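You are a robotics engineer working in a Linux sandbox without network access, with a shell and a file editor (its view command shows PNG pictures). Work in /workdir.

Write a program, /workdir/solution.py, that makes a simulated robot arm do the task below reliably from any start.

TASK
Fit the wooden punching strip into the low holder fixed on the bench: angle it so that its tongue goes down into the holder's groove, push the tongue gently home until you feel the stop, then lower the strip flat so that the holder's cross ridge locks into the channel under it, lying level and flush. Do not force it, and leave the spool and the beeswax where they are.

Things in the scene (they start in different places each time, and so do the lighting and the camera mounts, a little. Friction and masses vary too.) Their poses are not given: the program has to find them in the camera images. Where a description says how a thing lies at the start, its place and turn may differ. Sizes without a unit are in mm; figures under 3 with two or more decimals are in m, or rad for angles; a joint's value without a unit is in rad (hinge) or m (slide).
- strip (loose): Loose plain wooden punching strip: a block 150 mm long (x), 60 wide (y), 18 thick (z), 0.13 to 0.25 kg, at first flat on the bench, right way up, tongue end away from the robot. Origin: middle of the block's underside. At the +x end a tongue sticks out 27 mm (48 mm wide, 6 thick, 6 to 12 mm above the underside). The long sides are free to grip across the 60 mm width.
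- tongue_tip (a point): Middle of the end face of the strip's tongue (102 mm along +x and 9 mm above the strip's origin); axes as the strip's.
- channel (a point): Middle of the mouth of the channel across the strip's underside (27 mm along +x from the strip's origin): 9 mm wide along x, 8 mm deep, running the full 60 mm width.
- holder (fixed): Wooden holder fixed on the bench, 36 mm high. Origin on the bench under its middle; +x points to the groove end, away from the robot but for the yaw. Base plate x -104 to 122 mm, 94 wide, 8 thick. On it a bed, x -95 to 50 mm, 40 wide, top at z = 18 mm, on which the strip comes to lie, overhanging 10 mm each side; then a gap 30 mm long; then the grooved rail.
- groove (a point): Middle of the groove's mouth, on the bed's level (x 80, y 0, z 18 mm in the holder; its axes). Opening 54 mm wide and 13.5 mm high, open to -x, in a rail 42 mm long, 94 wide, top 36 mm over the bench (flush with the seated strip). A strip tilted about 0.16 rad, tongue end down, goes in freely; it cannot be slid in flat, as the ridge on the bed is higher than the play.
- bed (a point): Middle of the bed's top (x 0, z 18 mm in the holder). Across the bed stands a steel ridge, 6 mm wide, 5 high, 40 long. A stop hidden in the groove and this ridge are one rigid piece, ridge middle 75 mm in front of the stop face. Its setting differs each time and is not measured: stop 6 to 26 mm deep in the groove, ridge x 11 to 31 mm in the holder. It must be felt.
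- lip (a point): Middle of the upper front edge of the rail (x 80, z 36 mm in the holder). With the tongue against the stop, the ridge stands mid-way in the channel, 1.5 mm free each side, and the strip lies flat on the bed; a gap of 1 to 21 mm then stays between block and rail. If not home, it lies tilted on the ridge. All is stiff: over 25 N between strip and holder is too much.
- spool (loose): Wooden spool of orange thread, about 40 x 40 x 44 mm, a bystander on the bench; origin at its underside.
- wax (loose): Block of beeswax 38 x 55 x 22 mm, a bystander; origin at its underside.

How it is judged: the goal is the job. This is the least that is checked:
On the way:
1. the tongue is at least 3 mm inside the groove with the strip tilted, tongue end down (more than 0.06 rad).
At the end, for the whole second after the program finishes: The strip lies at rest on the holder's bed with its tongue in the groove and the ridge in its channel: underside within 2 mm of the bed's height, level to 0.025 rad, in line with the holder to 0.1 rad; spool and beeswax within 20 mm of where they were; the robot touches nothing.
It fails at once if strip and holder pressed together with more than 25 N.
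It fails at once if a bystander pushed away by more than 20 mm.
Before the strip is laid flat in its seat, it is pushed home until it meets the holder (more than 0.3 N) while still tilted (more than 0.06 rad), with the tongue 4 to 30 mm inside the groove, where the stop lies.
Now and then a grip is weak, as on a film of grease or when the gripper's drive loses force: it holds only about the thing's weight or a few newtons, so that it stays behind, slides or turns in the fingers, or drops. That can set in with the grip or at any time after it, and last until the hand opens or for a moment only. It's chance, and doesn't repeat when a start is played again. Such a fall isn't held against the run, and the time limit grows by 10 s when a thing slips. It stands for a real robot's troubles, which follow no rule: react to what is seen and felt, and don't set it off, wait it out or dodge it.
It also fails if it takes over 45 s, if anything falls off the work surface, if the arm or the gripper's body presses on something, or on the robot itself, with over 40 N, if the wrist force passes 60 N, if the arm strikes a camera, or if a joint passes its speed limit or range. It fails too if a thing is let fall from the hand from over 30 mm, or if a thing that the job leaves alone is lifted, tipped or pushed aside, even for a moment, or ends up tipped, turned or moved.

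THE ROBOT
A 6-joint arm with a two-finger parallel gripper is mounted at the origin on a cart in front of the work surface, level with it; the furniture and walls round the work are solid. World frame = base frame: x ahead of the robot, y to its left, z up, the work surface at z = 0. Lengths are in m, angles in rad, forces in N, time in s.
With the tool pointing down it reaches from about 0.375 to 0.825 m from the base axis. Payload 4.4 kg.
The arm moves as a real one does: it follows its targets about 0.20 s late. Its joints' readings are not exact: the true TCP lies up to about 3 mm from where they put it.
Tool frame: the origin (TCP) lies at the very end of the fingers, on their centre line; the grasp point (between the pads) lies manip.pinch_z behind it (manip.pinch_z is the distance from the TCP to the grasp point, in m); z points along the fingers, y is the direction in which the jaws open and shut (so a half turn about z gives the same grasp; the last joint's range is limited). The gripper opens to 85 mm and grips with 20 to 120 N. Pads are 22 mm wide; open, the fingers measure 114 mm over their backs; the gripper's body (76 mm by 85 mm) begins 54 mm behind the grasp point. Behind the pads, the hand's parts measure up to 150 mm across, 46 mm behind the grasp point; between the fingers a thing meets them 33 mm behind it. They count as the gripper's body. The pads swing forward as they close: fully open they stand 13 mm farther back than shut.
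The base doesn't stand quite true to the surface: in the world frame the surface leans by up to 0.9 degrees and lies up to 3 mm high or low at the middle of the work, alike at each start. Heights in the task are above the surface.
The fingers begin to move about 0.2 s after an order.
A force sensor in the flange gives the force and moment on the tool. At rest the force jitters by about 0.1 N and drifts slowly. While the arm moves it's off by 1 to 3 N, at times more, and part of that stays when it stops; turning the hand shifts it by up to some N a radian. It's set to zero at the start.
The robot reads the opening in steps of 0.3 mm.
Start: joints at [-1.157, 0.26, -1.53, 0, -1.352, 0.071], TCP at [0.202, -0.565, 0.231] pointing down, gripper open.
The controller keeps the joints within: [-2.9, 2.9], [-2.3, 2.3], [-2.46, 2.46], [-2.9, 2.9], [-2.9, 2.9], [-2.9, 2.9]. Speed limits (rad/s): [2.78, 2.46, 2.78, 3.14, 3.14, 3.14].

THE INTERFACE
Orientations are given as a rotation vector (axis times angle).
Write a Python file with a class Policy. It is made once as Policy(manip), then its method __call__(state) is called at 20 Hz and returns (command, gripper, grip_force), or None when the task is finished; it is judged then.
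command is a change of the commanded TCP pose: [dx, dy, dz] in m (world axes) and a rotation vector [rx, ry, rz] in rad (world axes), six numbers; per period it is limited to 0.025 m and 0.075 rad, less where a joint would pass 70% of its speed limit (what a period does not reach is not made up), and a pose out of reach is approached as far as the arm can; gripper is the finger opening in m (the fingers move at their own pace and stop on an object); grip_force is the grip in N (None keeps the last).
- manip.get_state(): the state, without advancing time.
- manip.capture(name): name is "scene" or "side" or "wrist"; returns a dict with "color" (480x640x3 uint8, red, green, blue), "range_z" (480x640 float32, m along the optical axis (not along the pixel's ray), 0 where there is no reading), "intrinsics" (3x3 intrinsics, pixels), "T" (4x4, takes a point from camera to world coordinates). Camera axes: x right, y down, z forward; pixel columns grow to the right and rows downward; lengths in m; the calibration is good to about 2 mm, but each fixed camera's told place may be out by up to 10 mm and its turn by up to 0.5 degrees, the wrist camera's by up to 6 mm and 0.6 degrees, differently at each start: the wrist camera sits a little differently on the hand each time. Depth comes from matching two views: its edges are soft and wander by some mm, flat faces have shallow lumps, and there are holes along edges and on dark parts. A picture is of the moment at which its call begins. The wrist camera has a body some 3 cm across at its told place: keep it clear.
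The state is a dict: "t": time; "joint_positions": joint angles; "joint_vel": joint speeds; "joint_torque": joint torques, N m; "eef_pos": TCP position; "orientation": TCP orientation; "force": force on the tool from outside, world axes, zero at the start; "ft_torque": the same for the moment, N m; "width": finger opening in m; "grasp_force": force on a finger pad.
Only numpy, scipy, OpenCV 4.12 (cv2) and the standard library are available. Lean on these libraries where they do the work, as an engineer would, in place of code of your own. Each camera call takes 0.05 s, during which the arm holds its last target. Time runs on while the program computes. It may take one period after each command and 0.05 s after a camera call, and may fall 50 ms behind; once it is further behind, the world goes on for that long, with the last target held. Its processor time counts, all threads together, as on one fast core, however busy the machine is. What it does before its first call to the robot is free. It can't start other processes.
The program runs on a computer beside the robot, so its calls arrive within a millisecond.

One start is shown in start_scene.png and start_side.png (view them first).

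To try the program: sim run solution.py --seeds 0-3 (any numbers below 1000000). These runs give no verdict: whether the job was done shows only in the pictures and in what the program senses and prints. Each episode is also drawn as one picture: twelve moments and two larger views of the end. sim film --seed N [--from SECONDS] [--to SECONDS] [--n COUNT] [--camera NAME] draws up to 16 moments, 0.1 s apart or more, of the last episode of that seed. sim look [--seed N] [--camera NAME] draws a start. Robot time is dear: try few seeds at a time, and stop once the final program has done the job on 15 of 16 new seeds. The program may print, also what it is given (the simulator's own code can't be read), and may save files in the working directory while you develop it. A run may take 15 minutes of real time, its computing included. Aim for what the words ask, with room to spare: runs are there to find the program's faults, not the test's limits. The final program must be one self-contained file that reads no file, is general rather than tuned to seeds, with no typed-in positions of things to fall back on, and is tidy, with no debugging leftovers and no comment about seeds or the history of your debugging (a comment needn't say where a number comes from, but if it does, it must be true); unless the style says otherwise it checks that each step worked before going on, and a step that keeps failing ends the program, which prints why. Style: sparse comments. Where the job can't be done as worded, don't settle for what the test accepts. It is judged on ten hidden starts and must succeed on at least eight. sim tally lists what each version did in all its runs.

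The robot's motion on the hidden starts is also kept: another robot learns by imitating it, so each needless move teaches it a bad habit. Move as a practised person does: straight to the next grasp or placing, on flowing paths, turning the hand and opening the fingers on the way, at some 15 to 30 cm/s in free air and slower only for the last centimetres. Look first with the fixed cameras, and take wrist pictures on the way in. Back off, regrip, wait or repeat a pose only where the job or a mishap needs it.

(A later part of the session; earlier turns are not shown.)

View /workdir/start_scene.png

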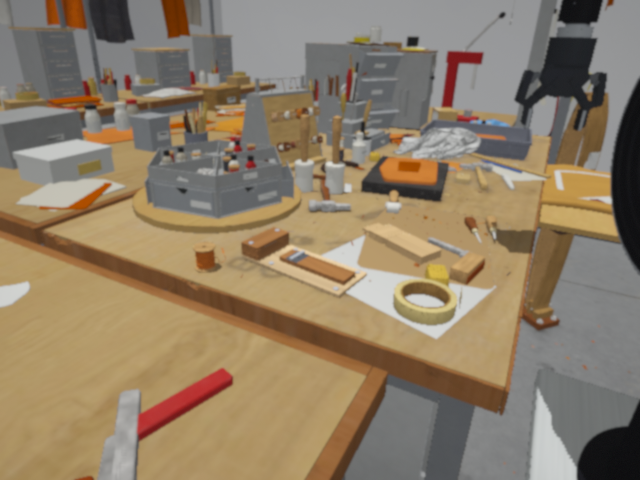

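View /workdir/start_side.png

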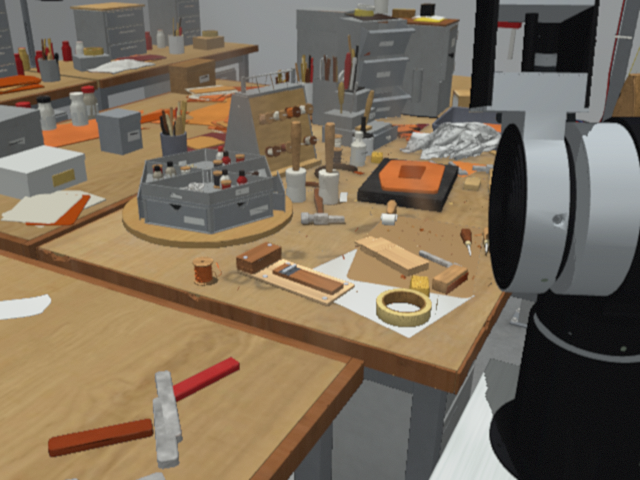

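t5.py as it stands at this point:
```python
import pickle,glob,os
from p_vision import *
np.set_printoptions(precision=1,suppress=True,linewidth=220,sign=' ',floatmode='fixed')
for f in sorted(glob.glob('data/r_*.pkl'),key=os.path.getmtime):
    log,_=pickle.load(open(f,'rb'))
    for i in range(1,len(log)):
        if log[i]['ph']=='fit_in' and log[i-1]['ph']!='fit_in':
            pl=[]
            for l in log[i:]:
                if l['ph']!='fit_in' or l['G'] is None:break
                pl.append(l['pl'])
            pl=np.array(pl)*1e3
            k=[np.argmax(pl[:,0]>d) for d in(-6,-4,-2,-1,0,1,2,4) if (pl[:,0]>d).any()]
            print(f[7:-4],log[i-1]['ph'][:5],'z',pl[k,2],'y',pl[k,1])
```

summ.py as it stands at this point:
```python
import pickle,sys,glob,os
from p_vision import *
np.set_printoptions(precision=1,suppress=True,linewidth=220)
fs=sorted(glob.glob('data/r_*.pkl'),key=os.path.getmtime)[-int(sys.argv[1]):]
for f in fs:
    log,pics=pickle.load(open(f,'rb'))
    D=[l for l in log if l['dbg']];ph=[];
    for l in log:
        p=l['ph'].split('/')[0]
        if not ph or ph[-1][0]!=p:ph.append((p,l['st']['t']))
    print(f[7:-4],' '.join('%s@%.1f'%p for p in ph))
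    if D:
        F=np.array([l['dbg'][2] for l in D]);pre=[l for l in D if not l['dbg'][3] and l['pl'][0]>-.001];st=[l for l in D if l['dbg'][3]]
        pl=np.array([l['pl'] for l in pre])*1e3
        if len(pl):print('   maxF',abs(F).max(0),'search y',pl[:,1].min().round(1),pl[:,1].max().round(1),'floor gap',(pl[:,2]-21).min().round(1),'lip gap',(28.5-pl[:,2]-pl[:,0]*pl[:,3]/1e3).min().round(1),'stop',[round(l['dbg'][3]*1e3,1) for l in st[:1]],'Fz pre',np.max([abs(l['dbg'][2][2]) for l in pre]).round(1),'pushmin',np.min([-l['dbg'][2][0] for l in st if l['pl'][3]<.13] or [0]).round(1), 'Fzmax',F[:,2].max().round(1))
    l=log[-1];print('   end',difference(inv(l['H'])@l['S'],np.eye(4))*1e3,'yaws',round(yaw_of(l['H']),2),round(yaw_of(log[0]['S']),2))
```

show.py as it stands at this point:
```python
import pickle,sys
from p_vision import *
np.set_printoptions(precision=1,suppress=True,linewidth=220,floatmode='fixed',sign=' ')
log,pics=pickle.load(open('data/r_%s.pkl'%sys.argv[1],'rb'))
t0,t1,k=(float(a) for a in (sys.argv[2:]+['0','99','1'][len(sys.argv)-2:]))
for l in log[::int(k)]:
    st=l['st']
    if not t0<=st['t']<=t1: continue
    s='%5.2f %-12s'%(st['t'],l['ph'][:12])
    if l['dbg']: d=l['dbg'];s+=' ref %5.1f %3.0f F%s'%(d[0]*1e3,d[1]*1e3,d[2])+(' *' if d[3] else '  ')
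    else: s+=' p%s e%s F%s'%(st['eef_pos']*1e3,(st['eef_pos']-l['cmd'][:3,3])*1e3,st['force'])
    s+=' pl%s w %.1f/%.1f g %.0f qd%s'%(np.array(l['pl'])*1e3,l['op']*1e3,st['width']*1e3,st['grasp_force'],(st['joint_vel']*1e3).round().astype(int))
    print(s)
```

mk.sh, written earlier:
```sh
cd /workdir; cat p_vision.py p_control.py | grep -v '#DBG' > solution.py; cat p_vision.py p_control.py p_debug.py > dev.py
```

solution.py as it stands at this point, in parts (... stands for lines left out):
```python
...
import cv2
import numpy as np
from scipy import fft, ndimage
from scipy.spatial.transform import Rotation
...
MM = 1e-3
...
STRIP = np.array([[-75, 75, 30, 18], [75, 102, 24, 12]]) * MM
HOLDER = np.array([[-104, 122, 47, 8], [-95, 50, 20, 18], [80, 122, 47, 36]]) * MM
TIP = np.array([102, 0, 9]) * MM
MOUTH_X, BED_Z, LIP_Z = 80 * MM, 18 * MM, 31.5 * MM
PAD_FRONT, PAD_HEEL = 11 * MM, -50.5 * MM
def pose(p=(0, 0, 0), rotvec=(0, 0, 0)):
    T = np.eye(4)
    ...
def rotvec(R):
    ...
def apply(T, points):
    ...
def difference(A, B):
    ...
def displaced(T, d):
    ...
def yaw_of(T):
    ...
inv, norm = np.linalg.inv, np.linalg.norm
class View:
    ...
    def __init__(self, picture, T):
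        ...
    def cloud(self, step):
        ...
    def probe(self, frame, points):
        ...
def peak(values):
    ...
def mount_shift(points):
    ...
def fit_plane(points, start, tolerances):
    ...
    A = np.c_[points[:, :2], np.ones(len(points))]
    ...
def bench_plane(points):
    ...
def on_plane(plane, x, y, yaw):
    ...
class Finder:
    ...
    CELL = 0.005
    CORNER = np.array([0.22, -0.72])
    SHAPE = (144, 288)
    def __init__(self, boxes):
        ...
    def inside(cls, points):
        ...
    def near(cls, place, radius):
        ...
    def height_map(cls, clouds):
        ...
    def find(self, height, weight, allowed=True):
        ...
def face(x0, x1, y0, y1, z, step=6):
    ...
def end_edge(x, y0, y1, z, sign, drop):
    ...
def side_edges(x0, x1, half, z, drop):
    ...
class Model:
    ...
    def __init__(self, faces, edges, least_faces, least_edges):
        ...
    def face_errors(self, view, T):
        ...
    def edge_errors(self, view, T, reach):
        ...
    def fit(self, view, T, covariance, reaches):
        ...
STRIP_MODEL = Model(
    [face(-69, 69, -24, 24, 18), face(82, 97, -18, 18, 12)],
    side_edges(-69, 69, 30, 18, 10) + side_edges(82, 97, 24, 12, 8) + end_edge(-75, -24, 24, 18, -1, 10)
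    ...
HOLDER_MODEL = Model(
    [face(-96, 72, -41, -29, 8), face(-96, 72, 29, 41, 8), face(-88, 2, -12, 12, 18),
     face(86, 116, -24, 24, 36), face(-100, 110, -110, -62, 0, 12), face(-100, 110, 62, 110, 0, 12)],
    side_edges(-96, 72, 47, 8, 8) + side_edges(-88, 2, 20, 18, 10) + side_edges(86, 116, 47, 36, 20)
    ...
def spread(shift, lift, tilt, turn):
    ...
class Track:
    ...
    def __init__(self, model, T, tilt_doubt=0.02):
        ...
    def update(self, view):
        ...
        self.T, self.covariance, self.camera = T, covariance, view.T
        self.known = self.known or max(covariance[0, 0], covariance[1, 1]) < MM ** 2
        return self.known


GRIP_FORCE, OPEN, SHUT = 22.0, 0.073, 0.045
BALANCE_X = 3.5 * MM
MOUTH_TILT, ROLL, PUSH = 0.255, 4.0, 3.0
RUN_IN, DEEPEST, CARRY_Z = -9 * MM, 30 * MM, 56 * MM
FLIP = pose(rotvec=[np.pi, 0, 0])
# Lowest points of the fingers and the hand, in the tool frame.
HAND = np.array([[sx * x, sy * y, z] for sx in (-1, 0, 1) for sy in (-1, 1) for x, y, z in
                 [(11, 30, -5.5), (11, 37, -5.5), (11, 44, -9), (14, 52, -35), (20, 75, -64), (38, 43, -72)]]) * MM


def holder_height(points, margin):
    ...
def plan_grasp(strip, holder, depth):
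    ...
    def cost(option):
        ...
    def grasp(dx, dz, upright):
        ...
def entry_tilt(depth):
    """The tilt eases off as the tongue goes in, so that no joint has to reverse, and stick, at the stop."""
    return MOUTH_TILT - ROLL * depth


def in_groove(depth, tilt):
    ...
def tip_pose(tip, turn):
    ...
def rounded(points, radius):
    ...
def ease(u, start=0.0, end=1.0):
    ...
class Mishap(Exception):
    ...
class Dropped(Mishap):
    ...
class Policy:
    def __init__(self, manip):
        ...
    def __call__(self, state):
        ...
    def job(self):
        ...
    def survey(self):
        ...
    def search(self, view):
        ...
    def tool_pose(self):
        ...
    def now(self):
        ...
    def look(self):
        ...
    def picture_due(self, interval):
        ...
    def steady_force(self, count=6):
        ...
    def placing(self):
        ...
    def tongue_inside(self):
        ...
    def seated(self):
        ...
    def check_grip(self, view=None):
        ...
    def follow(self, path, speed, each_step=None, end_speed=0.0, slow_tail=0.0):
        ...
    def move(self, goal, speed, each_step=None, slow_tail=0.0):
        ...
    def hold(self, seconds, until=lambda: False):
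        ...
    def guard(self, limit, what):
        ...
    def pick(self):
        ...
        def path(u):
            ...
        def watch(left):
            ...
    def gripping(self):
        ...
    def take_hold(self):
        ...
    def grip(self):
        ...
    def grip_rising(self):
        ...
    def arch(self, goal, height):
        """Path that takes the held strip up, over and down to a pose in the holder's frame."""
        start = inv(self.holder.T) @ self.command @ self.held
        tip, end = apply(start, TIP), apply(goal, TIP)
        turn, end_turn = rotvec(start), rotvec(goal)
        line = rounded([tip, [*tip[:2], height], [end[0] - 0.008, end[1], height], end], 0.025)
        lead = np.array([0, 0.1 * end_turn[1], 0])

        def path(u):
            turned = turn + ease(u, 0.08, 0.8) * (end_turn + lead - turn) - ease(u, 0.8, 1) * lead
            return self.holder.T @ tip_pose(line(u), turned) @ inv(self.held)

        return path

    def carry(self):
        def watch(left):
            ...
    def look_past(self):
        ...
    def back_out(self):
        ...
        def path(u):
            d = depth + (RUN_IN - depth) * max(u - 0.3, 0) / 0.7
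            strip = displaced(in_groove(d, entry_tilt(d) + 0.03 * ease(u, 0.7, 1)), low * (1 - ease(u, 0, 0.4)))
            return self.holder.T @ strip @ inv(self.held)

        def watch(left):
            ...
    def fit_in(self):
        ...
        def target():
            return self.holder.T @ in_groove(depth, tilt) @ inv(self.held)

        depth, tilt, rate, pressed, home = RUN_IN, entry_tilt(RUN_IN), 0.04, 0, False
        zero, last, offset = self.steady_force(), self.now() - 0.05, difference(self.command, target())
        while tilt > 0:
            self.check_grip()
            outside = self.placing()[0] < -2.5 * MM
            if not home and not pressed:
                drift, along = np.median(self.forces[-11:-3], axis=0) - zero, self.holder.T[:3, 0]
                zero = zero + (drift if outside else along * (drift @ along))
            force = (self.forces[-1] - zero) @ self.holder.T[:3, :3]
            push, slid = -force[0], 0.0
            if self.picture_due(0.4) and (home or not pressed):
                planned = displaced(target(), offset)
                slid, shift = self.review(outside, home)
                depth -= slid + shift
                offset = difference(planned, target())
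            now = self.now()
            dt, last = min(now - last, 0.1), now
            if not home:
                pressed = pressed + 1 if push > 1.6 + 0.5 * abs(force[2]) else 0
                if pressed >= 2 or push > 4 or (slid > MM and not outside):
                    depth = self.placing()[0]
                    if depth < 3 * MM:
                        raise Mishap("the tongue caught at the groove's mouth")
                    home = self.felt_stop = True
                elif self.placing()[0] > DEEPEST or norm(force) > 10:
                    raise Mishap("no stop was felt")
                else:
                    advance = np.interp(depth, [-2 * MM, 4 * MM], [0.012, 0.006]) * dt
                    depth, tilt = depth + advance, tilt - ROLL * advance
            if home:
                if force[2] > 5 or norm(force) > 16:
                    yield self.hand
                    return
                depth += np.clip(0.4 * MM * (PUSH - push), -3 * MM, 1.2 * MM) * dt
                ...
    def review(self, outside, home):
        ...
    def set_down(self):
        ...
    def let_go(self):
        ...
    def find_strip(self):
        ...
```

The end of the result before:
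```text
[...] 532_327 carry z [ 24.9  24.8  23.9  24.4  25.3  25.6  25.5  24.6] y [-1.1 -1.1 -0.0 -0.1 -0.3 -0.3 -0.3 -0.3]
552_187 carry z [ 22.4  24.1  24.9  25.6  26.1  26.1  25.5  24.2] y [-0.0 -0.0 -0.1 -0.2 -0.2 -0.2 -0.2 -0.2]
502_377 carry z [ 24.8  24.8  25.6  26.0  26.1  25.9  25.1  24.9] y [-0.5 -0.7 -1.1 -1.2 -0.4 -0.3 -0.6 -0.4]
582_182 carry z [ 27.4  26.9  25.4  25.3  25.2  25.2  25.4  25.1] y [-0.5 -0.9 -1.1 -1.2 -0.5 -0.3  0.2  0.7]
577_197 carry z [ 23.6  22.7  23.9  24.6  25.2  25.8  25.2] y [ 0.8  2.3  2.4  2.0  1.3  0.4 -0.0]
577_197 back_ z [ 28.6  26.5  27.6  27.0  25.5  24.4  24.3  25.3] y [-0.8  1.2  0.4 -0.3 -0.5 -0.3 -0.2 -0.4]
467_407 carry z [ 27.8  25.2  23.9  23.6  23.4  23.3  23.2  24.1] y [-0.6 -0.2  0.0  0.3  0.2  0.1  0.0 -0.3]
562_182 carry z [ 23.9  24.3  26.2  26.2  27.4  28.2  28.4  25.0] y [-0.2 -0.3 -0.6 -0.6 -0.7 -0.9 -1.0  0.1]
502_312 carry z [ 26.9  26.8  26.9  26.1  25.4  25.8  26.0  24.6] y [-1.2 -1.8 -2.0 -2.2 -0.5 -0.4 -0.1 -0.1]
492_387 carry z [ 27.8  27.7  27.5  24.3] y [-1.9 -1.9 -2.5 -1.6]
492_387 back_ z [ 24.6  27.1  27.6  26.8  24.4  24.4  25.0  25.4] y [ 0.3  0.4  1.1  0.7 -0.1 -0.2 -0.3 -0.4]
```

```bash
cd /workdir; python3 - <<'E'
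s=open('p_control.py').read()
s=s.replace("RUN_IN, DEEPEST, CARRY_Z = -9 * MM","RUN_IN, DEEPEST, CARRY_Z = -13 * MM")
s=s.replace("MOUTH_TILT, ROLL, PUSH = 0.255, 4.0, 3.0","PUSH_FORCE = 3.0").replace("(PUSH - push)","(PUSH_FORCE - push)")
s=s.replace("return MOUTH_TILT - ROLL * depth","return 0.255 - 4.0 * depth + 130 * min(depth, 0) ** 2")
s=s.replace("        lead = np.array([0, 0.1 * end_turn[1], 0])\n","")
s=s.replace("turn + ease(u, 0.08, 0.8) * (end_turn + lead - turn) - ease(u, 0.8, 1) * lead","turn + ease(u, 0.08, 0.9) * (end_turn - turn)")
s=s.replace("entry_tilt(d) + 0.03 * ease(u, 0.7, 1)","entry_tilt(d)")
s=s.replace('''                    advance = np.interp(depth, [-2 * MM, 4 * MM], [0.012, 0.006]) * dt
                    depth, tilt = depth + advance, tilt - ROLL * advance
''','''                    advance = np.interp(depth, [RUN_IN, -2 * MM, 4 * MM], [0.015, 0.011, 0.006]) * dt
                    depth, tilt = depth + advance, tilt + entry_tilt(depth + advance) - entry_tilt(depth)
''')
s=s.replace("[end[0] - 0.008, end[1], height]","[end[0] - 0.004, end[1], height]")
open('p_control.py','w').write(s)
E
sh mk.sh; mkdir -p old; mv data/r_* old/; sim run dev.py --seeds 16-21 | grep -v drawn; python3 t5.py; python3 summ.py 6
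```

```text
seed 16: ran (16.35 s, 0.05 s of it while the program computed)
  peaks (forces smoothed over 0.04 s; joint_speed as a share of its limit): {'wrist_N': 11.94, 'joint_speed': 0.24}
  printed:
    The strip is seated.
    tag 467_407 end [21.7 -0.5 27.   0.2]
seed 17: ran (13.75 s)
  peaks (forces smoothed over 0.04 s; joint_speed as a share of its limit): {'wrist_N': 7.44, 'joint_speed': 0.27}
  printed:
    The strip is seated.
    tag 562_182 end [ 5.5 -0.4 27.4 -4. ]
seed 18: ran (14.25 s, 0.05 s of it while the program computed)
  peaks (forces smoothed over 0.04 s; joint_speed as a share of its limit): {'wrist_N': 19.81, 'joint_speed': 0.19}
  printed:
    The strip is seated.
    tag 502_312 end [ 8.3 -0.3 27.3 -2.6]
seed 19: ran (16.65 s)
  peaks (forces smoothed over 0.04 s; joint_speed as a share of its limit): {'wrist_N': 14.23, 'joint_speed': 0.16}
  printed:
    The strip is seated.
    tag 492_387 end [24.1 -0.5 27.1 -1.7]
seed 20: ran (15.99 s, 0.09 s of it while the program computed)
  peaks (forces smoothed over 0.04 s; joint_speed as a share of its limit): {'wrist_N': 11.25, 'joint_speed': 0.24}
  printed:
    The strip is seated.
    tag 507_217 end [23.5 -0.2 26.9  1.5]
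seed 21: ran (15.0 s)
  peaks (forces smoothed over 0.04 s; joint_speed as a share of its limit): {'wrist_N': 14.26, 'joint_speed': 0.25}
  printed:
    The strip is seated.
    tag 537_197 end [19.4 -0.7 27.3 -2.1]
6 run
562_182 carry z [ 27.3  27.9  25.7  24.7  24.9  25.4  25.5  24.8] y [ 0.3  0.4  0.9  1.1  1.1  1.0  0.7 -0.4]
502_312 carry z [ 26.5  27.4  25.3  25.0  25.3  25.4  25.4  24.9] y [-1.1 -0.9 -0.4 -0.3 -0.5 -0.5 -0.5 -0.4]
467_407 carry z [ 26.3  26.8  26.1  25.0  25.3  25.3  25.2  24.9] y [-0.6 -0.8 -0.6 -0.1 -0.3 -0.3 -0.4 -0.3]
492_387 carry z [ 27.8  27.6  25.3  24.6  25.0  25.2  25.5  24.8] y [-1.2 -0.8 -0.7 -0.4 -0.4 -0.4 -0.4 -0.3]
507_217 carry z [ 27.2  27.0  25.1  25.3  25.4  25.5  25.3  24.9] y [ 0.3  0.4  1.0  1.1  1.1  1.0  0.1 -0.3]
537_197 carry z [ 27.1  27.7  25.3  25.0  25.2  25.4  25.4  24.9] y [ 0.5  0.4  0.5  0.6  0.5  0.6  0.3 -0.6]
562_182 pick@0.0 carry@4.1 fit_in@6.5 let_go@11.4 @12.4
   maxF [7.9 0.7 1.8] search y -0.4 1.1 floor gap 3.7 lip gap 2.3 stop [np.float64(4.8)] Fz pre 0.9 pushmin -0.1 Fzmax 1.8
   end [-16.5   0.1  18.   -0.4  -4.   -4.5] yaws -0.08 0.4
502_312 pick@0.0 carry@4.5 fit_in@6.7 let_go@11.9 @12.9
   maxF [8.3 1.  1.8] search y -0.5 -0.0 floor gap 3.3 lip gap 2.1 stop [np.float64(7.9)] Fz pre 0.9 pushmin -0.6 Fzmax 1.8
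   end [-13.6  -0.4  18.   -4.8  -2.6   1.1] yaws -0.22 0.1
467_407 pick@0.0 carry@4.5 fit_in@6.9 let_go@14.1 @15.0
   maxF [7.  1.2 1.8] search y -0.4 -0.1 floor gap 2.5 lip gap 1.3 stop [np.float64(21.6)] Fz pre 1.0 pushmin -0.7 Fzmax 1.8
   end [-0.3 -0.1 18.   0.8  0.2 -4. ] yaws -0.09 0.4
492_387 pick@0.0 carry@4.5 fit_in@7.0 let_go@14.3 @15.3
   maxF [6.9 0.9 1.5] search y -0.4 -0.2 floor gap 2.4 lip gap 1.2 stop [np.float64(23.5)] Fz pre 1.3 pushmin -0.6 Fzmax 1.5
   end [ 2.1 -0.2 18.   1.  -1.7 -2.4] yaws -0.22 0.0
507_217 pick@0.0 carry@4.0 fit_in@6.1 let_go@13.7 @14.6
   maxF [7.7 0.9 2.2] search y -0.3 1.1 floor gap 2.3 lip gap 1.2 stop [np.float64(23.9)] Fz pre 0.9 pushmin -0.5 Fzmax 1.6
   end [ 1.5  0.  18.1 -1.2  1.5 -1.9] yaws -0.18 0.0
537_197 pick@0.0 carry@3.6 fit_in@5.9 let_go@12.7 @13.7
   maxF [5.9 1.1 1.6] search y -0.7 0.6 floor gap 2.6 lip gap 1.4 stop [np.float64(19.1)] Fz pre 1.0 pushmin -0.4 Fzmax 1.6
   end [-2.6 -0.1 18.1  6.6 -2.1 -5.5] yaws -0.2 -0.2
```

```bash
cd /workdir; python3 show.py 502_312 4.3 5 | cut -c1-130; sed -n '/^class Track/,$p' solution.py; awk 'length>120' solution.py
```

```text
 4.30 pick/grip/ho p[ 507.5 -147.7    1.0] e[ 0.7 -0.1  1.7] F[ 0.9 -3.9  0.6] pl[-18.7 190.5   9.3  -1.5] w 59.5/73.0 g 0 qd[ 0 2
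 4.35 pick/grip/ho p[ 507.4 -147.7    0.6] e[ 0.7 -0.1  1.3] F[ 0.7 -4.1  0.5] pl[-18.7 190.5   9.3  -1.5] w 59.5/73.0 g 0 qd[ 0 1
 4.40 pick/grip/ho p[ 507.5 -147.7    0.4] e[ 0.7 -0.1  1.1] F[ 0.5 -3.9  0.5] pl[-18.7 190.5   9.3  -1.5] w 59.5/73.0 g 0 qd[ 0  
 4.45 pick/grip/ho p[ 507.5 -147.7    0.3] e[ 0.8 -0.1  1.1] F[ 0.8 -3.7  0.2] pl[-18.7 190.5   9.3  -1.5] w 59.5/67.3 g 0 qd[ 0  
 4.50 pick/grip/ho p[ 507.2 -147.6    0.1] e[ 0.5 -0.1  0.9] F[ 1.0  0.0  4.4] pl[-18.7 190.5   9.3  -1.5] w 59.5/60.4 g 2 qd[  3 
 4.55 carry/follow p[ 507.1 -147.6    0.1] e[ 0.2 -0.3 -5.1] F[ 3.9 -3.2 20.7] pl[-18.8 190.0   9.4  -1.6] w 59.5/59.9 g 12 qd[ 0 
 4.65 carry/follow p[ 507.1 -147.7    0.1] e[ 0.1 -0.4 -9.6] F[ 4.2 -3.6 20.0] pl[-18.7 190.0   9.4  -1.6] w 59.5/59.9 g 12 qd[ 1 
 4.70 carry/follow p[ 507.1 -147.7    0.1] e[  0.0  -0.5 -15.6] F[ 4.2 -3.4 20.0] pl[-18.7 190.0   9.4  -1.6] w 59.5/59.9 g 12 qd[
 4.75 carry/follow p[ 507.1 -147.6    0.1] e[ -0.1  -0.5 -23.1] F[ 3.8 -3.8 17.6] pl[-18.8 190.0   9.4  -1.6] w 59.5/59.9 g 12 qd[
 4.80 carry/follow p[ 506.9 -147.6    0.4] e[  1.0   4.9 -41.9] F[ 1.3 -3.9 -2.5] pl[-19.0 189.8   9.8  -4.0] w 45.0/59.6 g 12 qd[
 4.90 carry/follow p[ 502.6 -146.2    5.1] e[ -1.4  13.8 -43.1] F[ 0.9 -2.8 -2.3] pl[-23.4 190.3  13.4   6.5] w 45.0/59.6 g 12 qd[
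 4.95 carry/follow p[ 501.0 -145.8    9.7] e[ -0.9  22.5 -41.2] F[ 2.0 -3.6 -3.3] pl[-25.0 190.3  17.6   9.9] w 45.0/59.6 g 12 qd[
 5.00 carry/follow p[ 498.2 -146.2   16.1] e[ -1.6  29.9 -36.4] F[ 0.3 -2.1 -3.5] pl[-27.6 189.0  23.4  17.1] w 45.0/59.6 g 12 qd[
class Track:
    """A resting thing's pose, refined by each wrist picture that shows enough of it."""

    def __init__(self, model, T, tilt_doubt=0.02):
        self.model, self.T, self.camera, self.known = model, T, None, False
        self.covariance = spread(0.012, 0.2 * tilt_doubt, tilt_doubt, 0.08)

    def update(self, view):
        covariance = self.covariance
        if self.camera is not None:
            moved = difference(view.T, self.camera)
            shift, turn = 0.3 * MM + 0.012 * norm(moved[:3]), 0.001 + 0.02 * norm(moved[3:])
            covariance = covariance + spread(shift, shift, 0.002 + turn, turn)
        reaches = [8, 6, 6] if self.known else [24, 24, 16, 12, 8, 6, 6]
        T, covariance, faces, edges = self.model.fit(view, self.T, covariance, np.array(reaches) * MM)
        if faces < self.model.least_faces or edges < (8 if self.known else self.model.least_edges):
            return False
        self.T, self.covariance, self.camera = T, covariance, view.T
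        self.known = self.known or max(covariance[0, 0], covariance[1, 1]) < MM ** 2
        return self.known


GRIP_FORCE, OPEN, SHUT = 22.0, 0.073, 0.045
BALANCE_X = 3.5 * MM
PUSH_FORCE = 3.0
RUN_IN, DEEPEST, CARRY_Z = -13 * MM, 30 * MM, 56 * MM
FLIP = pose(rotvec=[np.pi, 0, 0])
# Lowest points of the fingers and the hand, in the tool frame.
HAND = np.array([[sx * x, sy * y, z] for sx in (-1, 0, 1) for sy in (-1, 1) for x, y, z in
                 [(11, 30, -5.5), (11, 37, -5.5), (11, 44, -9), (14, 52, -35), (20, 75, -64), (38, 43, -72)]]) * MM


def holder_height(points, margin):
    """Height of the holder, or else of the bench, under points given in the holder's frame."""
    x, y, height = points[:, 0], abs(points[:, 1]), np.zeros(len(points))
    for x0, x1, half, top in [*HOLDER, np.array([8, 34, 20, 23]) * MM]:
        over = (x > x0 - margin) & (x < x1 + margin) & (y < half + margin)
        height[over] = np.maximum(height[over], top)
    return height


def plan_grasp(strip, holder, depth):
    """Tool pose in the strip's frame: at the balance point and deep, unless the holder or bench is in the way."""
    roll = np.arcsin((inv(holder) @ strip)[2, 1])

    def cost(option):
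        dx, dz, upright = option
        points = apply(inv(holder) @ strip @ grasp(*option), HAND)
        clearance = np.min(points[:, 2] - holder_height(points, 2 * MM))
        return 20 * max(2.5 * MM - clearance, 0) + 0.2 * abs(dx) + dz + 0.02 * upright * (abs(roll) + 0.01)

    def grasp(dx, dz, upright):
        return pose([BALANCE_X + dx, 0, dz - depth], [-upright * roll, 0, 0]) @ FLIP

    options = [(dx * MM, dz * MM, upright) for dx in (0, -15, 15, -30, 30) for dz in (0, 3, 6, 9) for upright in (0, 0.5)]
    return grasp(*min(options, key=cost))


def entry_tilt(depth):
    """The tilt eases off as the tongue goes in, so that no joint has to reverse, and stick, at the stop."""
    return 0.255 - 4.0 * depth + 130 * min(depth, 0) ** 2


def in_groove(depth, tilt):
    """Strip pose in the holder's frame, the tongue mid-way between the lip and the floor or bed."""
    slope = np.tan(tilt)
    highest = LIP_Z - 3 * MM - depth * slope
    lowest = max(BED_Z + 3 * MM, BED_Z + TIP[2] - (MOUTH_X + depth - HOLDER[1, 1]) * slope)
    share = np.interp(tilt, [0, 0.04], [0.1, 0.5])
    return tip_pose([MOUTH_X + depth, 0, lowest + share * (highest - lowest)], [0, tilt, 0])


def tip_pose(tip, turn):
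    return pose(tip, turn) @ pose(-TIP)


def rounded(points, radius):
    """A polyline with its corners rounded, as a function of the share of its length."""
    points = np.asarray(points, float)
    s = np.linspace(0, 1, 15)[:, None]
    dense = [points[:1]]
    for i, corner in enumerate(points[1:-1], 1):
        ends = []
        for j in (i - 1, i + 1):
            leg = points[j] - corner
            ends.append(corner + leg * min(radius / max(norm(leg), 1e-6), 0.5 if 0 < j < len(points) - 1 else 1))
        dense.append((1 - s) ** 2 * ends[0] + 2 * s * (1 - s) * corner + s ** 2 * ends[1])
    dense = np.vstack([*dense, points[-1:]])
    length = np.r_[0, np.cumsum(norm(np.diff(dense, axis=0), axis=1) + 1e-9)]
    return lambda u: np.array([np.interp(u * length[-1], length, axis) for axis in dense.T])


def ease(u, start=0.0, end=1.0):
    u = np.clip((u - start) / (end - start), 0, 1)
    return u * u * (3 - 2 * u)


class Mishap(Exception):
    """A step went wrong in a way that another try may mend."""


class Dropped(Mishap):
    """The strip is no longer in the hand."""


class Policy:
    def __init__(self, manip):
        self.strip_finder, self.holder_finder = Finder(STRIP), Finder(HOLDER)
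        self.manip = manip
        self.steps = self.job()
        self.command = None
        self.opening = 0.085
        self.forces = []
        self.held = self.grasp = self.pick_height = None
        self.slipped = self.felt_stop = False
        self.last_picture = -np.inf

    def __call__(self, state):
        self.state, self.hand = state, pose(state["eef_pos"], state["orientation"])
        self.forces.append(state["force"])
        if self.command is None:
            self.command = self.hand
        target = next(self.steps, None)
        if target is None:
            return None
        step = difference(target, self.command)
        shift, turn = norm(step[:3]) / 0.024, norm(step[3:]) / 0.07
        step /= max(1, shift, turn, (shift + turn) / 1.4)
        self.command = displaced(self.command, step)
        return step, self.opening, GRIP_FORCE

    def job(self):
        if not self.survey():
            print("Stopped: the fixed cameras show no strip and holder.")
            return
        for attempt in range(5):
            try:
                if self.held is None:
                    yield from self.pick()
                elif not self.tongue_inside():
                    yield from self.look_past()
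                yield from self.back_out() if self.tongue_inside() else self.carry()
                yield from self.fit_in()
            except Dropped as mishap:
                print(f"Try {attempt + 1}: {mishap}.")
            except Mishap as mishap:
                print(f"Try {attempt + 1}: {mishap}.")
                yield self.hand
                if self.held is not None:
                    if not self.slipped:
                        continue
                    yield from self.set_down()
            yield from self.let_go()
            if not (yield from self.find_strip()):
                print("Stopped: the strip cannot be found.")
                return
            if self.seated():
                print("The strip is seated.")
                return
            print(f"Try {attempt + 1} left the strip out of its seat.")
        print("Stopped: five tries failed.")

    # Seeing and feeling

    def survey(self):
        clouds, planes = [], []
        for name in ("scene", "side"):
            picture = self.manip.capture(name)
            points = Finder.inside(View(picture, picture["T"]).cloud(2))
            points = points[points[:, 2] < 0.15]
            planes.append(bench_plane(points[::5]))
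            points[:, 2] = (points[:, 2] - points[:, :2] @ planes[-1][:2] - planes[-1][2]).clip(-0.01, 0.05)
            clouds.append(points)
        height, weight = Finder.height_map(clouds)
        holder, holder_error = self.holder_finder.find(height, weight)
        self.holder = Track(HOLDER_MODEL, on_plane(np.zeros(3), *holder))
        strip, strip_error = self.strip_finder.find(height, weight, ~Finder.near(holder[:2], 0.06))
        self.strip = Track(STRIP_MODEL, on_plane(np.zeros(3), *strip))
        self.last_seen = self.strip.T
        hand = self.tool_pose()
        picture = self.manip.capture("wrist")
        self.mount = inv(hand) @ picture["T"]
        self.mount[:3, 3] -= mount_shift(View(picture, self.mount).cloud(1))
        return max(holder_error, strip_error) < 0.009

    def search(self, view):
        """A rough pose of the strip, which may lie tilted, from all that is neither bench nor holder."""
        points = view.cloud(3)
        local = apply(inv(self.holder.T), points)
        low = local[:, 2] < 0.065
        points, local = points[low], local[low]
        raised = local[:, 2] > holder_height(local, 3 * MM) + 4 * MM
        height = np.where(raised, local[:, 2].clip(0, STRIP[0, 3]), 0)
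        (x, y, yaw), _ = self.strip_finder.find(*Finder.height_map([np.c_[points[:, :2], height]]))
        level = pose([x, y, 0], [0, 0, yaw])
        top = apply(inv(level), points[raised])
        top = top[(abs(top[:, 0]) < 0.06) & (abs(top[:, 1]) < 0.02)]
        if len(top) < 30:
            return level
        plane = fit_plane(top, np.median(top[:, 2]), np.array([30, 10, 5, 3, 2]) * MM)
        return level @ on_plane(plane, 0, 0, 0) @ pose([0, 0, -STRIP[0, 3]])

    def tool_pose(self):
        state = self.manip.get_state()
        return pose(state["eef_pos"], state["orientation"])

    def now(self):
        return self.manip.get_state()["t"]

    def look(self):
        self.last_picture = self.now()
        camera = self.tool_pose() @ self.mount
        return View(self.manip.capture("wrist"), camera)

    def picture_due(self, interval):
        return self.state["t"] - self.last_picture > interval - 0.01

    def steady_force(self, count=6):
        return np.median(self.forces[-count:], axis=0)

    def placing(self):
        """Depth of the tongue's tip in the groove, its side offset and height, and the strip's tilt."""
        strip = inv(self.holder.T) @ (self.strip.T if self.held is None else self.hand @ self.held)
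        x, y, z = apply(strip, TIP)
        return x - MOUTH_X, y, z, -np.arcsin(strip[2, 0])

    def tongue_inside(self):
        depth, side, height, _ = self.placing()
        return -2 * MM < depth < DEEPEST and abs(side) < 0.01 and height < LIP_Z

    def seated(self):
        strip = inv(self.holder.T) @ self.strip.T
        return (self.felt_stop and self.tongue_inside() and self.placing()[0] > 2 * MM
                and abs(strip[2, 3] - BED_Z) < 2 * MM and norm(strip[2, :2]) < 0.02)

    def check_grip(self, view=None):
        """Raises if the strip is gone; with a picture, returns its pose in the hand."""
        if self.hand[2, 3] > self.pick_height + 0.2 * MM:
            self.opening = SHUT
        if self.state["width"] < 0.054:
            raise Dropped("the strip slipped out of the fingers")
        if view is None:
            return None
        hand = view.T @ inv(self.mount)
        for reaches in ([10, 6, 6], [40, 30, 24, 16, 10, 6, 6]):
            strip, _, faces, edges = STRIP_MODEL.fit(
                view, hand @ self.held, spread(0.003, 0.005, 0.1, 0.02), np.array(reaches) * MM)
            if faces > 100 and edges > 10:
                break
        else:
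            raise Dropped("the strip is not seen in the hand")
        self.last_seen = strip
        held = inv(hand) @ strip
        pads = inv(held)[:3, 3]
        change = difference(inv(held), self.grasp)
        self.slipped = norm(change[:3]) > 4 * MM or norm(change[3:]) > 0.12
        if pads[2] > 12 * MM:
            raise Dropped("the strip lies below the fingers")
        if pads[2] > 8 * MM or norm(change[3:]) > 0.35:
            self.held = held
            raise Mishap("the strip has slid too far in the fingers")
        return held

    # Moving

    def follow(self, path, speed, each_step=None, end_speed=0.0, slow_tail=0.0):
        """Run along path(u), 0 to 1; changes that each_step makes to it are blended in."""
        knots = np.linspace(0, 1, 41)
        poses = [path(u) for u in knots]
        steps = np.array([difference(b, a) for a, b in zip(poses, poses[1:])])
        length = np.r_[0, np.cumsum(norm(steps * [1, 1, 1, 0.4, 0.4, 0.2], axis=1) + 1e-9)]
        done, v, u, last = 0.0, 0.0, 0.0, self.now() - 0.05
        offset = difference(self.command, poses[0])
        while done < length[-1]:
            if each_step:
                planned = displaced(path(u), offset)
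                if each_step(length[-1] - done):
                    return
                offset = difference(planned, path(u))
            now = self.now()
            dt, last = min(now - last, 0.1), now
            left = length[-1] - done
            v = min(v + 0.6 * dt, speed, np.sqrt(end_speed ** 2 + 0.12 * min(left, slow_tail)
                                                  + 0.8 * max(left - slow_tail, 0)))
            done += max(v, 0.006) * dt
            u = np.interp(done, length, knots)
            offset *= np.exp(-dt / 0.15)
            yield displaced(path(u), offset)

    def move(self, goal, speed, each_step=None, slow_tail=0.0):
        start = self.command
        whole = difference(goal, start)
        yield from self.follow(lambda u: displaced(start, u * whole), speed, each_step, slow_tail=slow_tail)

    def hold(self, seconds, until=lambda: False):
        end = self.now() + seconds
        while self.state["t"] < end and not until():
            yield self.command

    def guard(self, limit, what):
        if len(self.forces) > 8 and norm(self.forces[-1] - self.steady_force(9)) > limit:
            raise Mishap(f"{what} met something")

    # The steps of the job

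    def pick(self):
        start = self.command
        on_holder = (inv(self.holder.T) @ self.strip.T)[2, 3] > 3.5 * MM
        grasp = plan_grasp(self.strip.T, self.holder.T, 4 * MM if on_holder else MM)
        distance = norm(difference(self.strip.T, start)[:2])
        rise = np.clip(0.6 * distance + 0.04, 0.04, 0.24)

        def path(u):
            goal = self.strip.T @ grasp
            whole = difference(goal, start)
            p = (3 * u * (1 - u) ** 2 * whole[:3] * [0.6, 0.6, 0]
                 + 3 * u * u * (1 - u) * (whole[:3] - rise * goal[:3, 2]) + u ** 3 * whole[:3])
            return displaced(start, np.r_[p, ease(u, 0, 0.75) * whole[3:]])

        def watch(left):
            self.guard(12, "the hand")
            if left < 0.15:
                self.opening = OPEN
            if 0.015 < left < 0.42 and self.picture_due(0.3):
                view = self.look()
                self.holder.update(view)
                self.strip.update(view)
            if left < 0.05 and not self.strip.known:
                raise Dropped("the wrist camera does not see the strip")

        yield from self.follow(path, 0.24, watch, slow_tail=0.02)
        yield from self.grip_rising() if on_holder else self.grip()

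    def gripping(self):
        return self.state["grasp_force"] > 4 and 0.056 < self.state["width"] < 0.063

    def take_hold(self):
        if not self.gripping():
            raise Dropped("the fingers found no hold on the strip")
        self.held, self.last_seen, self.slipped = inv(self.hand) @ self.strip.T, self.strip.T, False
        self.grasp, self.pick_height = inv(self.held), self.hand[2, 3]

    def grip(self):
        """The pads swing down as they squeeze, so the grip stays light until the hand rises."""
        for self.opening in (0.0595, 0.059, 0.058):
            yield from self.hold(0.45, self.gripping)
            if self.gripping():
                break
        self.take_hold()

    def grip_rising(self):
        """Close only once the hand is on its way up, so that the strip is not pressed onto the holder."""
        self.opening = 0.062
        yield from self.hold(0.3)
        lowest = self.hand[2, 3]
        while not self.gripping() and self.hand[2, 3] < lowest + 7 * MM:
            lowest = min(lowest, self.hand[2, 3])
            if self.hand[2, 3] > lowest + 0.3 * MM:
                self.opening = SHUT
            yield displaced(self.command, [0, 0, 0.3 * MM, 0, 0, 0])
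        self.take_hold()
        if self.tongue_inside():
            yield from self.move(displaced(self.command, [0, 0, 4 * MM, 0, 0, 0]), 0.015)
            self.held = self.check_grip(self.look())
            self.grasp, self.slipped = inv(self.held), False

    def arch(self, goal, height):
        """Path that takes the held strip up, over and down to a pose in the holder's frame."""
        start = inv(self.holder.T) @ self.command @ self.held
        tip, end = apply(start, TIP), apply(goal, TIP)
        turn, end_turn = rotvec(start), rotvec(goal)
        line = rounded([tip, [*tip[:2], height], [end[0] - 0.004, end[1], height], end], 0.025)

        def path(u):
            turned = turn + ease(u, 0.08, 0.9) * (end_turn - turn)
            return self.holder.T @ tip_pose(line(u), turned) @ inv(self.held)

        return path

    def carry(self):
        def watch(left):
            self.check_grip()
            if self.picture_due(0.25 if self.holder.known else 0.15):
                view = self.look()
                self.held = self.check_grip(view)
                self.holder.update(view)
            if left < 0.035:
                self.guard(6, "the strip")
                if not self.holder.known:
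                    raise Mishap("the wrist camera has not seen the holder")

        path = self.arch(in_groove(RUN_IN, entry_tilt(RUN_IN)), max(CARRY_Z, min(self.placing()[2] + 0.015, 0.075)))
        yield from self.follow(path, 0.22, watch, end_speed=0.01, slow_tail=0.02)

    def look_past(self):
        """Hold the strip up and aside, to see the holder afresh."""
        side = np.sign((inv(self.holder.T) @ self.strip.T)[1, 3] + 1e-6)
        path = self.arch(pose([0, 0.09 * side, 0.08]), 0.085)
        yield from self.follow(path, 0.2, lambda left: self.check_grip())
        yield from self.hold(0.15)
        view = self.look()
        self.held = self.check_grip(view)
        self.holder = Track(HOLDER_MODEL, self.holder.T)
        self.holder.update(view)

    def back_out(self):
        """Raise the tail and draw the tongue out of the groove."""
        depth = self.placing()[0] - 1.5 * MM
        low = difference(inv(self.holder.T) @ self.command @ self.held, in_groove(depth, entry_tilt(depth)))

        def path(u):
            d = depth + (RUN_IN - depth) * max(u - 0.3, 0) / 0.7
            strip = displaced(in_groove(d, entry_tilt(d)), low * (1 - ease(u, 0, 0.4)))
            return self.holder.T @ strip @ inv(self.held)

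        def watch(left):
            self.check_grip()
            if self.picture_due(0.3):
                self.held = self.check_grip(self.look())

        yield from self.follow(path, 0.045, watch)

    def fit_in(self):
        """One rolling motion: the tongue goes in until the stop is felt, then the strip is lowered against it."""
        def target():
            return self.holder.T @ in_groove(depth, tilt) @ inv(self.held)

        depth, tilt, rate, pressed, home = RUN_IN, entry_tilt(RUN_IN), 0.04, 0, False
        zero, last, offset = self.steady_force(), self.now() - 0.05, difference(self.command, target())
        while tilt > 0:
            self.check_grip()
            outside = self.placing()[0] < -2.5 * MM
            if not home and not pressed:
                drift, along = np.median(self.forces[-11:-3], axis=0) - zero, self.holder.T[:3, 0]
                zero = zero + (drift if outside else along * (drift @ along))
            force = (self.forces[-1] - zero) @ self.holder.T[:3, :3]
            push, slid = -force[0], 0.0
            if self.picture_due(0.4) and (home or not pressed):
                planned = displaced(target(), offset)
                slid, shift = self.review(outside, home)
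                depth -= slid + shift
                offset = difference(planned, target())
            now = self.now()
            dt, last = min(now - last, 0.1), now
            if not home:
                pressed = pressed + 1 if push > 1.6 + 0.5 * abs(force[2]) else 0
                if pressed >= 2 or push > 4 or (slid > MM and not outside):
                    depth = self.placing()[0]
                    if depth < 3 * MM:
                        raise Mishap("the tongue caught at the groove's mouth")
                    home = self.felt_stop = True
                elif self.placing()[0] > DEEPEST or norm(force) > 10:
                    raise Mishap("no stop was felt")
                else:
                    advance = np.interp(depth, [RUN_IN, -2 * MM, 4 * MM], [0.015, 0.011, 0.006]) * dt
                    depth, tilt = depth + advance, tilt + entry_tilt(depth + advance) - entry_tilt(depth)
            if home:
                if force[2] > 5 or norm(force) > 16:
                    yield self.hand
                    return
                depth += np.clip(0.4 * MM * (PUSH_FORCE - push), -3 * MM, 1.2 * MM) * dt
                rate = min(rate + 0.15 * dt, np.interp(tilt, [0, 0.03, 0.1, 0.16], [0.03, 0.07, 0.07, 0.12]))
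                tilt = max(tilt - rate * dt, 0)
            offset *= np.exp(-dt / 0.2)
            self.last_seen = self.hand @ self.held
            yield displaced(target(), offset)

    def review(self, outside, home):
        """A picture on the way in: how far the strip has slid back in the fingers, and the rail lies farther off."""
        view = self.look()
        held = self.check_grip(view)
        moved = apply(inv(self.held) @ held, TIP) - TIP
        if outside:
            self.held = held
            self.holder.update(view)
            return 0.0, 0.0
        slid = shift = 0.0
        if abs(moved[0]) > MM or abs(moved[2]) > 1.2 * MM:
            self.held, slid = held, -moved[0]
        if not home:
            holder, covariance, _, _ = HOLDER_MODEL.fit(
                view, self.holder.T, spread(0.003, 0.001, 0.005, 0.005), np.array([10, 6]) * MM)
            if covariance[0, 0] < (0.7 * MM) ** 2:
                shift = (inv(self.holder.T) @ holder)[0, 3]
                self.holder.T = self.holder.T @ pose([shift, 0, 0])
        return slid, shift

    def set_down(self):
        """Lay the strip on the holder or where it was taken from, whichever is nearer, to grip it anew."""
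        depth, _, height, tilt = self.placing()
        if self.tongue_inside():
            yield from self.move(self.holder.T @ in_groove(depth, min(tilt, 0.14)) @ inv(self.held), 0.04)
            return
        here = inv(self.holder.T) @ self.hand @ self.held
        rests = [pose([-0.036, 0, BED_Z + 3 * MM], [0, -0.045, 0]), inv(self.holder.T) @ self.strip.T]
        if apply(rests[1], TIP)[0] > MOUTH_X - 5 * MM and abs(rests[1][1, 3]) < 0.03:
            rests.pop()
        rest = min(rests, key=lambda T: norm(difference(T, here)[:2]))
        if norm(difference(rest, here)[:2]) > 0.02:
            height = max(height, CARRY_Z)
        path = self.arch(displaced(rest, [0, 0, 1.5 * MM, 0, 0, 0]), max(height, apply(rest, TIP)[2] + 4 * MM))
        zero = self.steady_force()
        yield from self.follow(path, 0.12, lambda left: self.state["width"] < 0.054
                               or self.forces[-1][2] - zero[2] > 6, slow_tail=0.01)
        yield from self.hold(0.2)
        self.last_seen = self.hand @ self.held

    def let_go(self):
        self.held, self.opening = None, OPEN
        yield from self.hold(1.0, lambda: self.state["width"] > 0.066)
        rise = self.holder.T[2, 3] + 0.08 - self.command[2, 3]
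        if rise > 0.01:
            yield from self.move(displaced(self.command, [0, 0, rise, 0, 0, 0]), 0.2)

    def find_strip(self):
        """Look for the strip from where the hand is, then from higher up over its last known place."""
        guesses = [self.last_seen, self.strip.T]
        for height in (None, 0.14, 0.24):
            if height:
                above = pose([*self.last_seen[:2, 3], height], [0, 0, yaw_of(self.last_seen)]) @ FLIP
                yield from self.move(above, 0.24)
                yield from self.hold(0.15)
            view = self.look()
            self.holder.update(view)
            for guess in (*guesses, None):
                track = Track(STRIP_MODEL, self.search(view) if guess is None else guess, 0.1)
                track.update(view)
                if track.camera is not None:
                    self.strip, self.last_seen = track, track.T
                    if track.known or self.seated():
                        return True
        return False
    options = [(dx * MM, dz * MM, upright) for dx in (0, -15, 15, -30, 30) for dz in (0, 3, 6, 9) for upright in (0, 0.5)]
```

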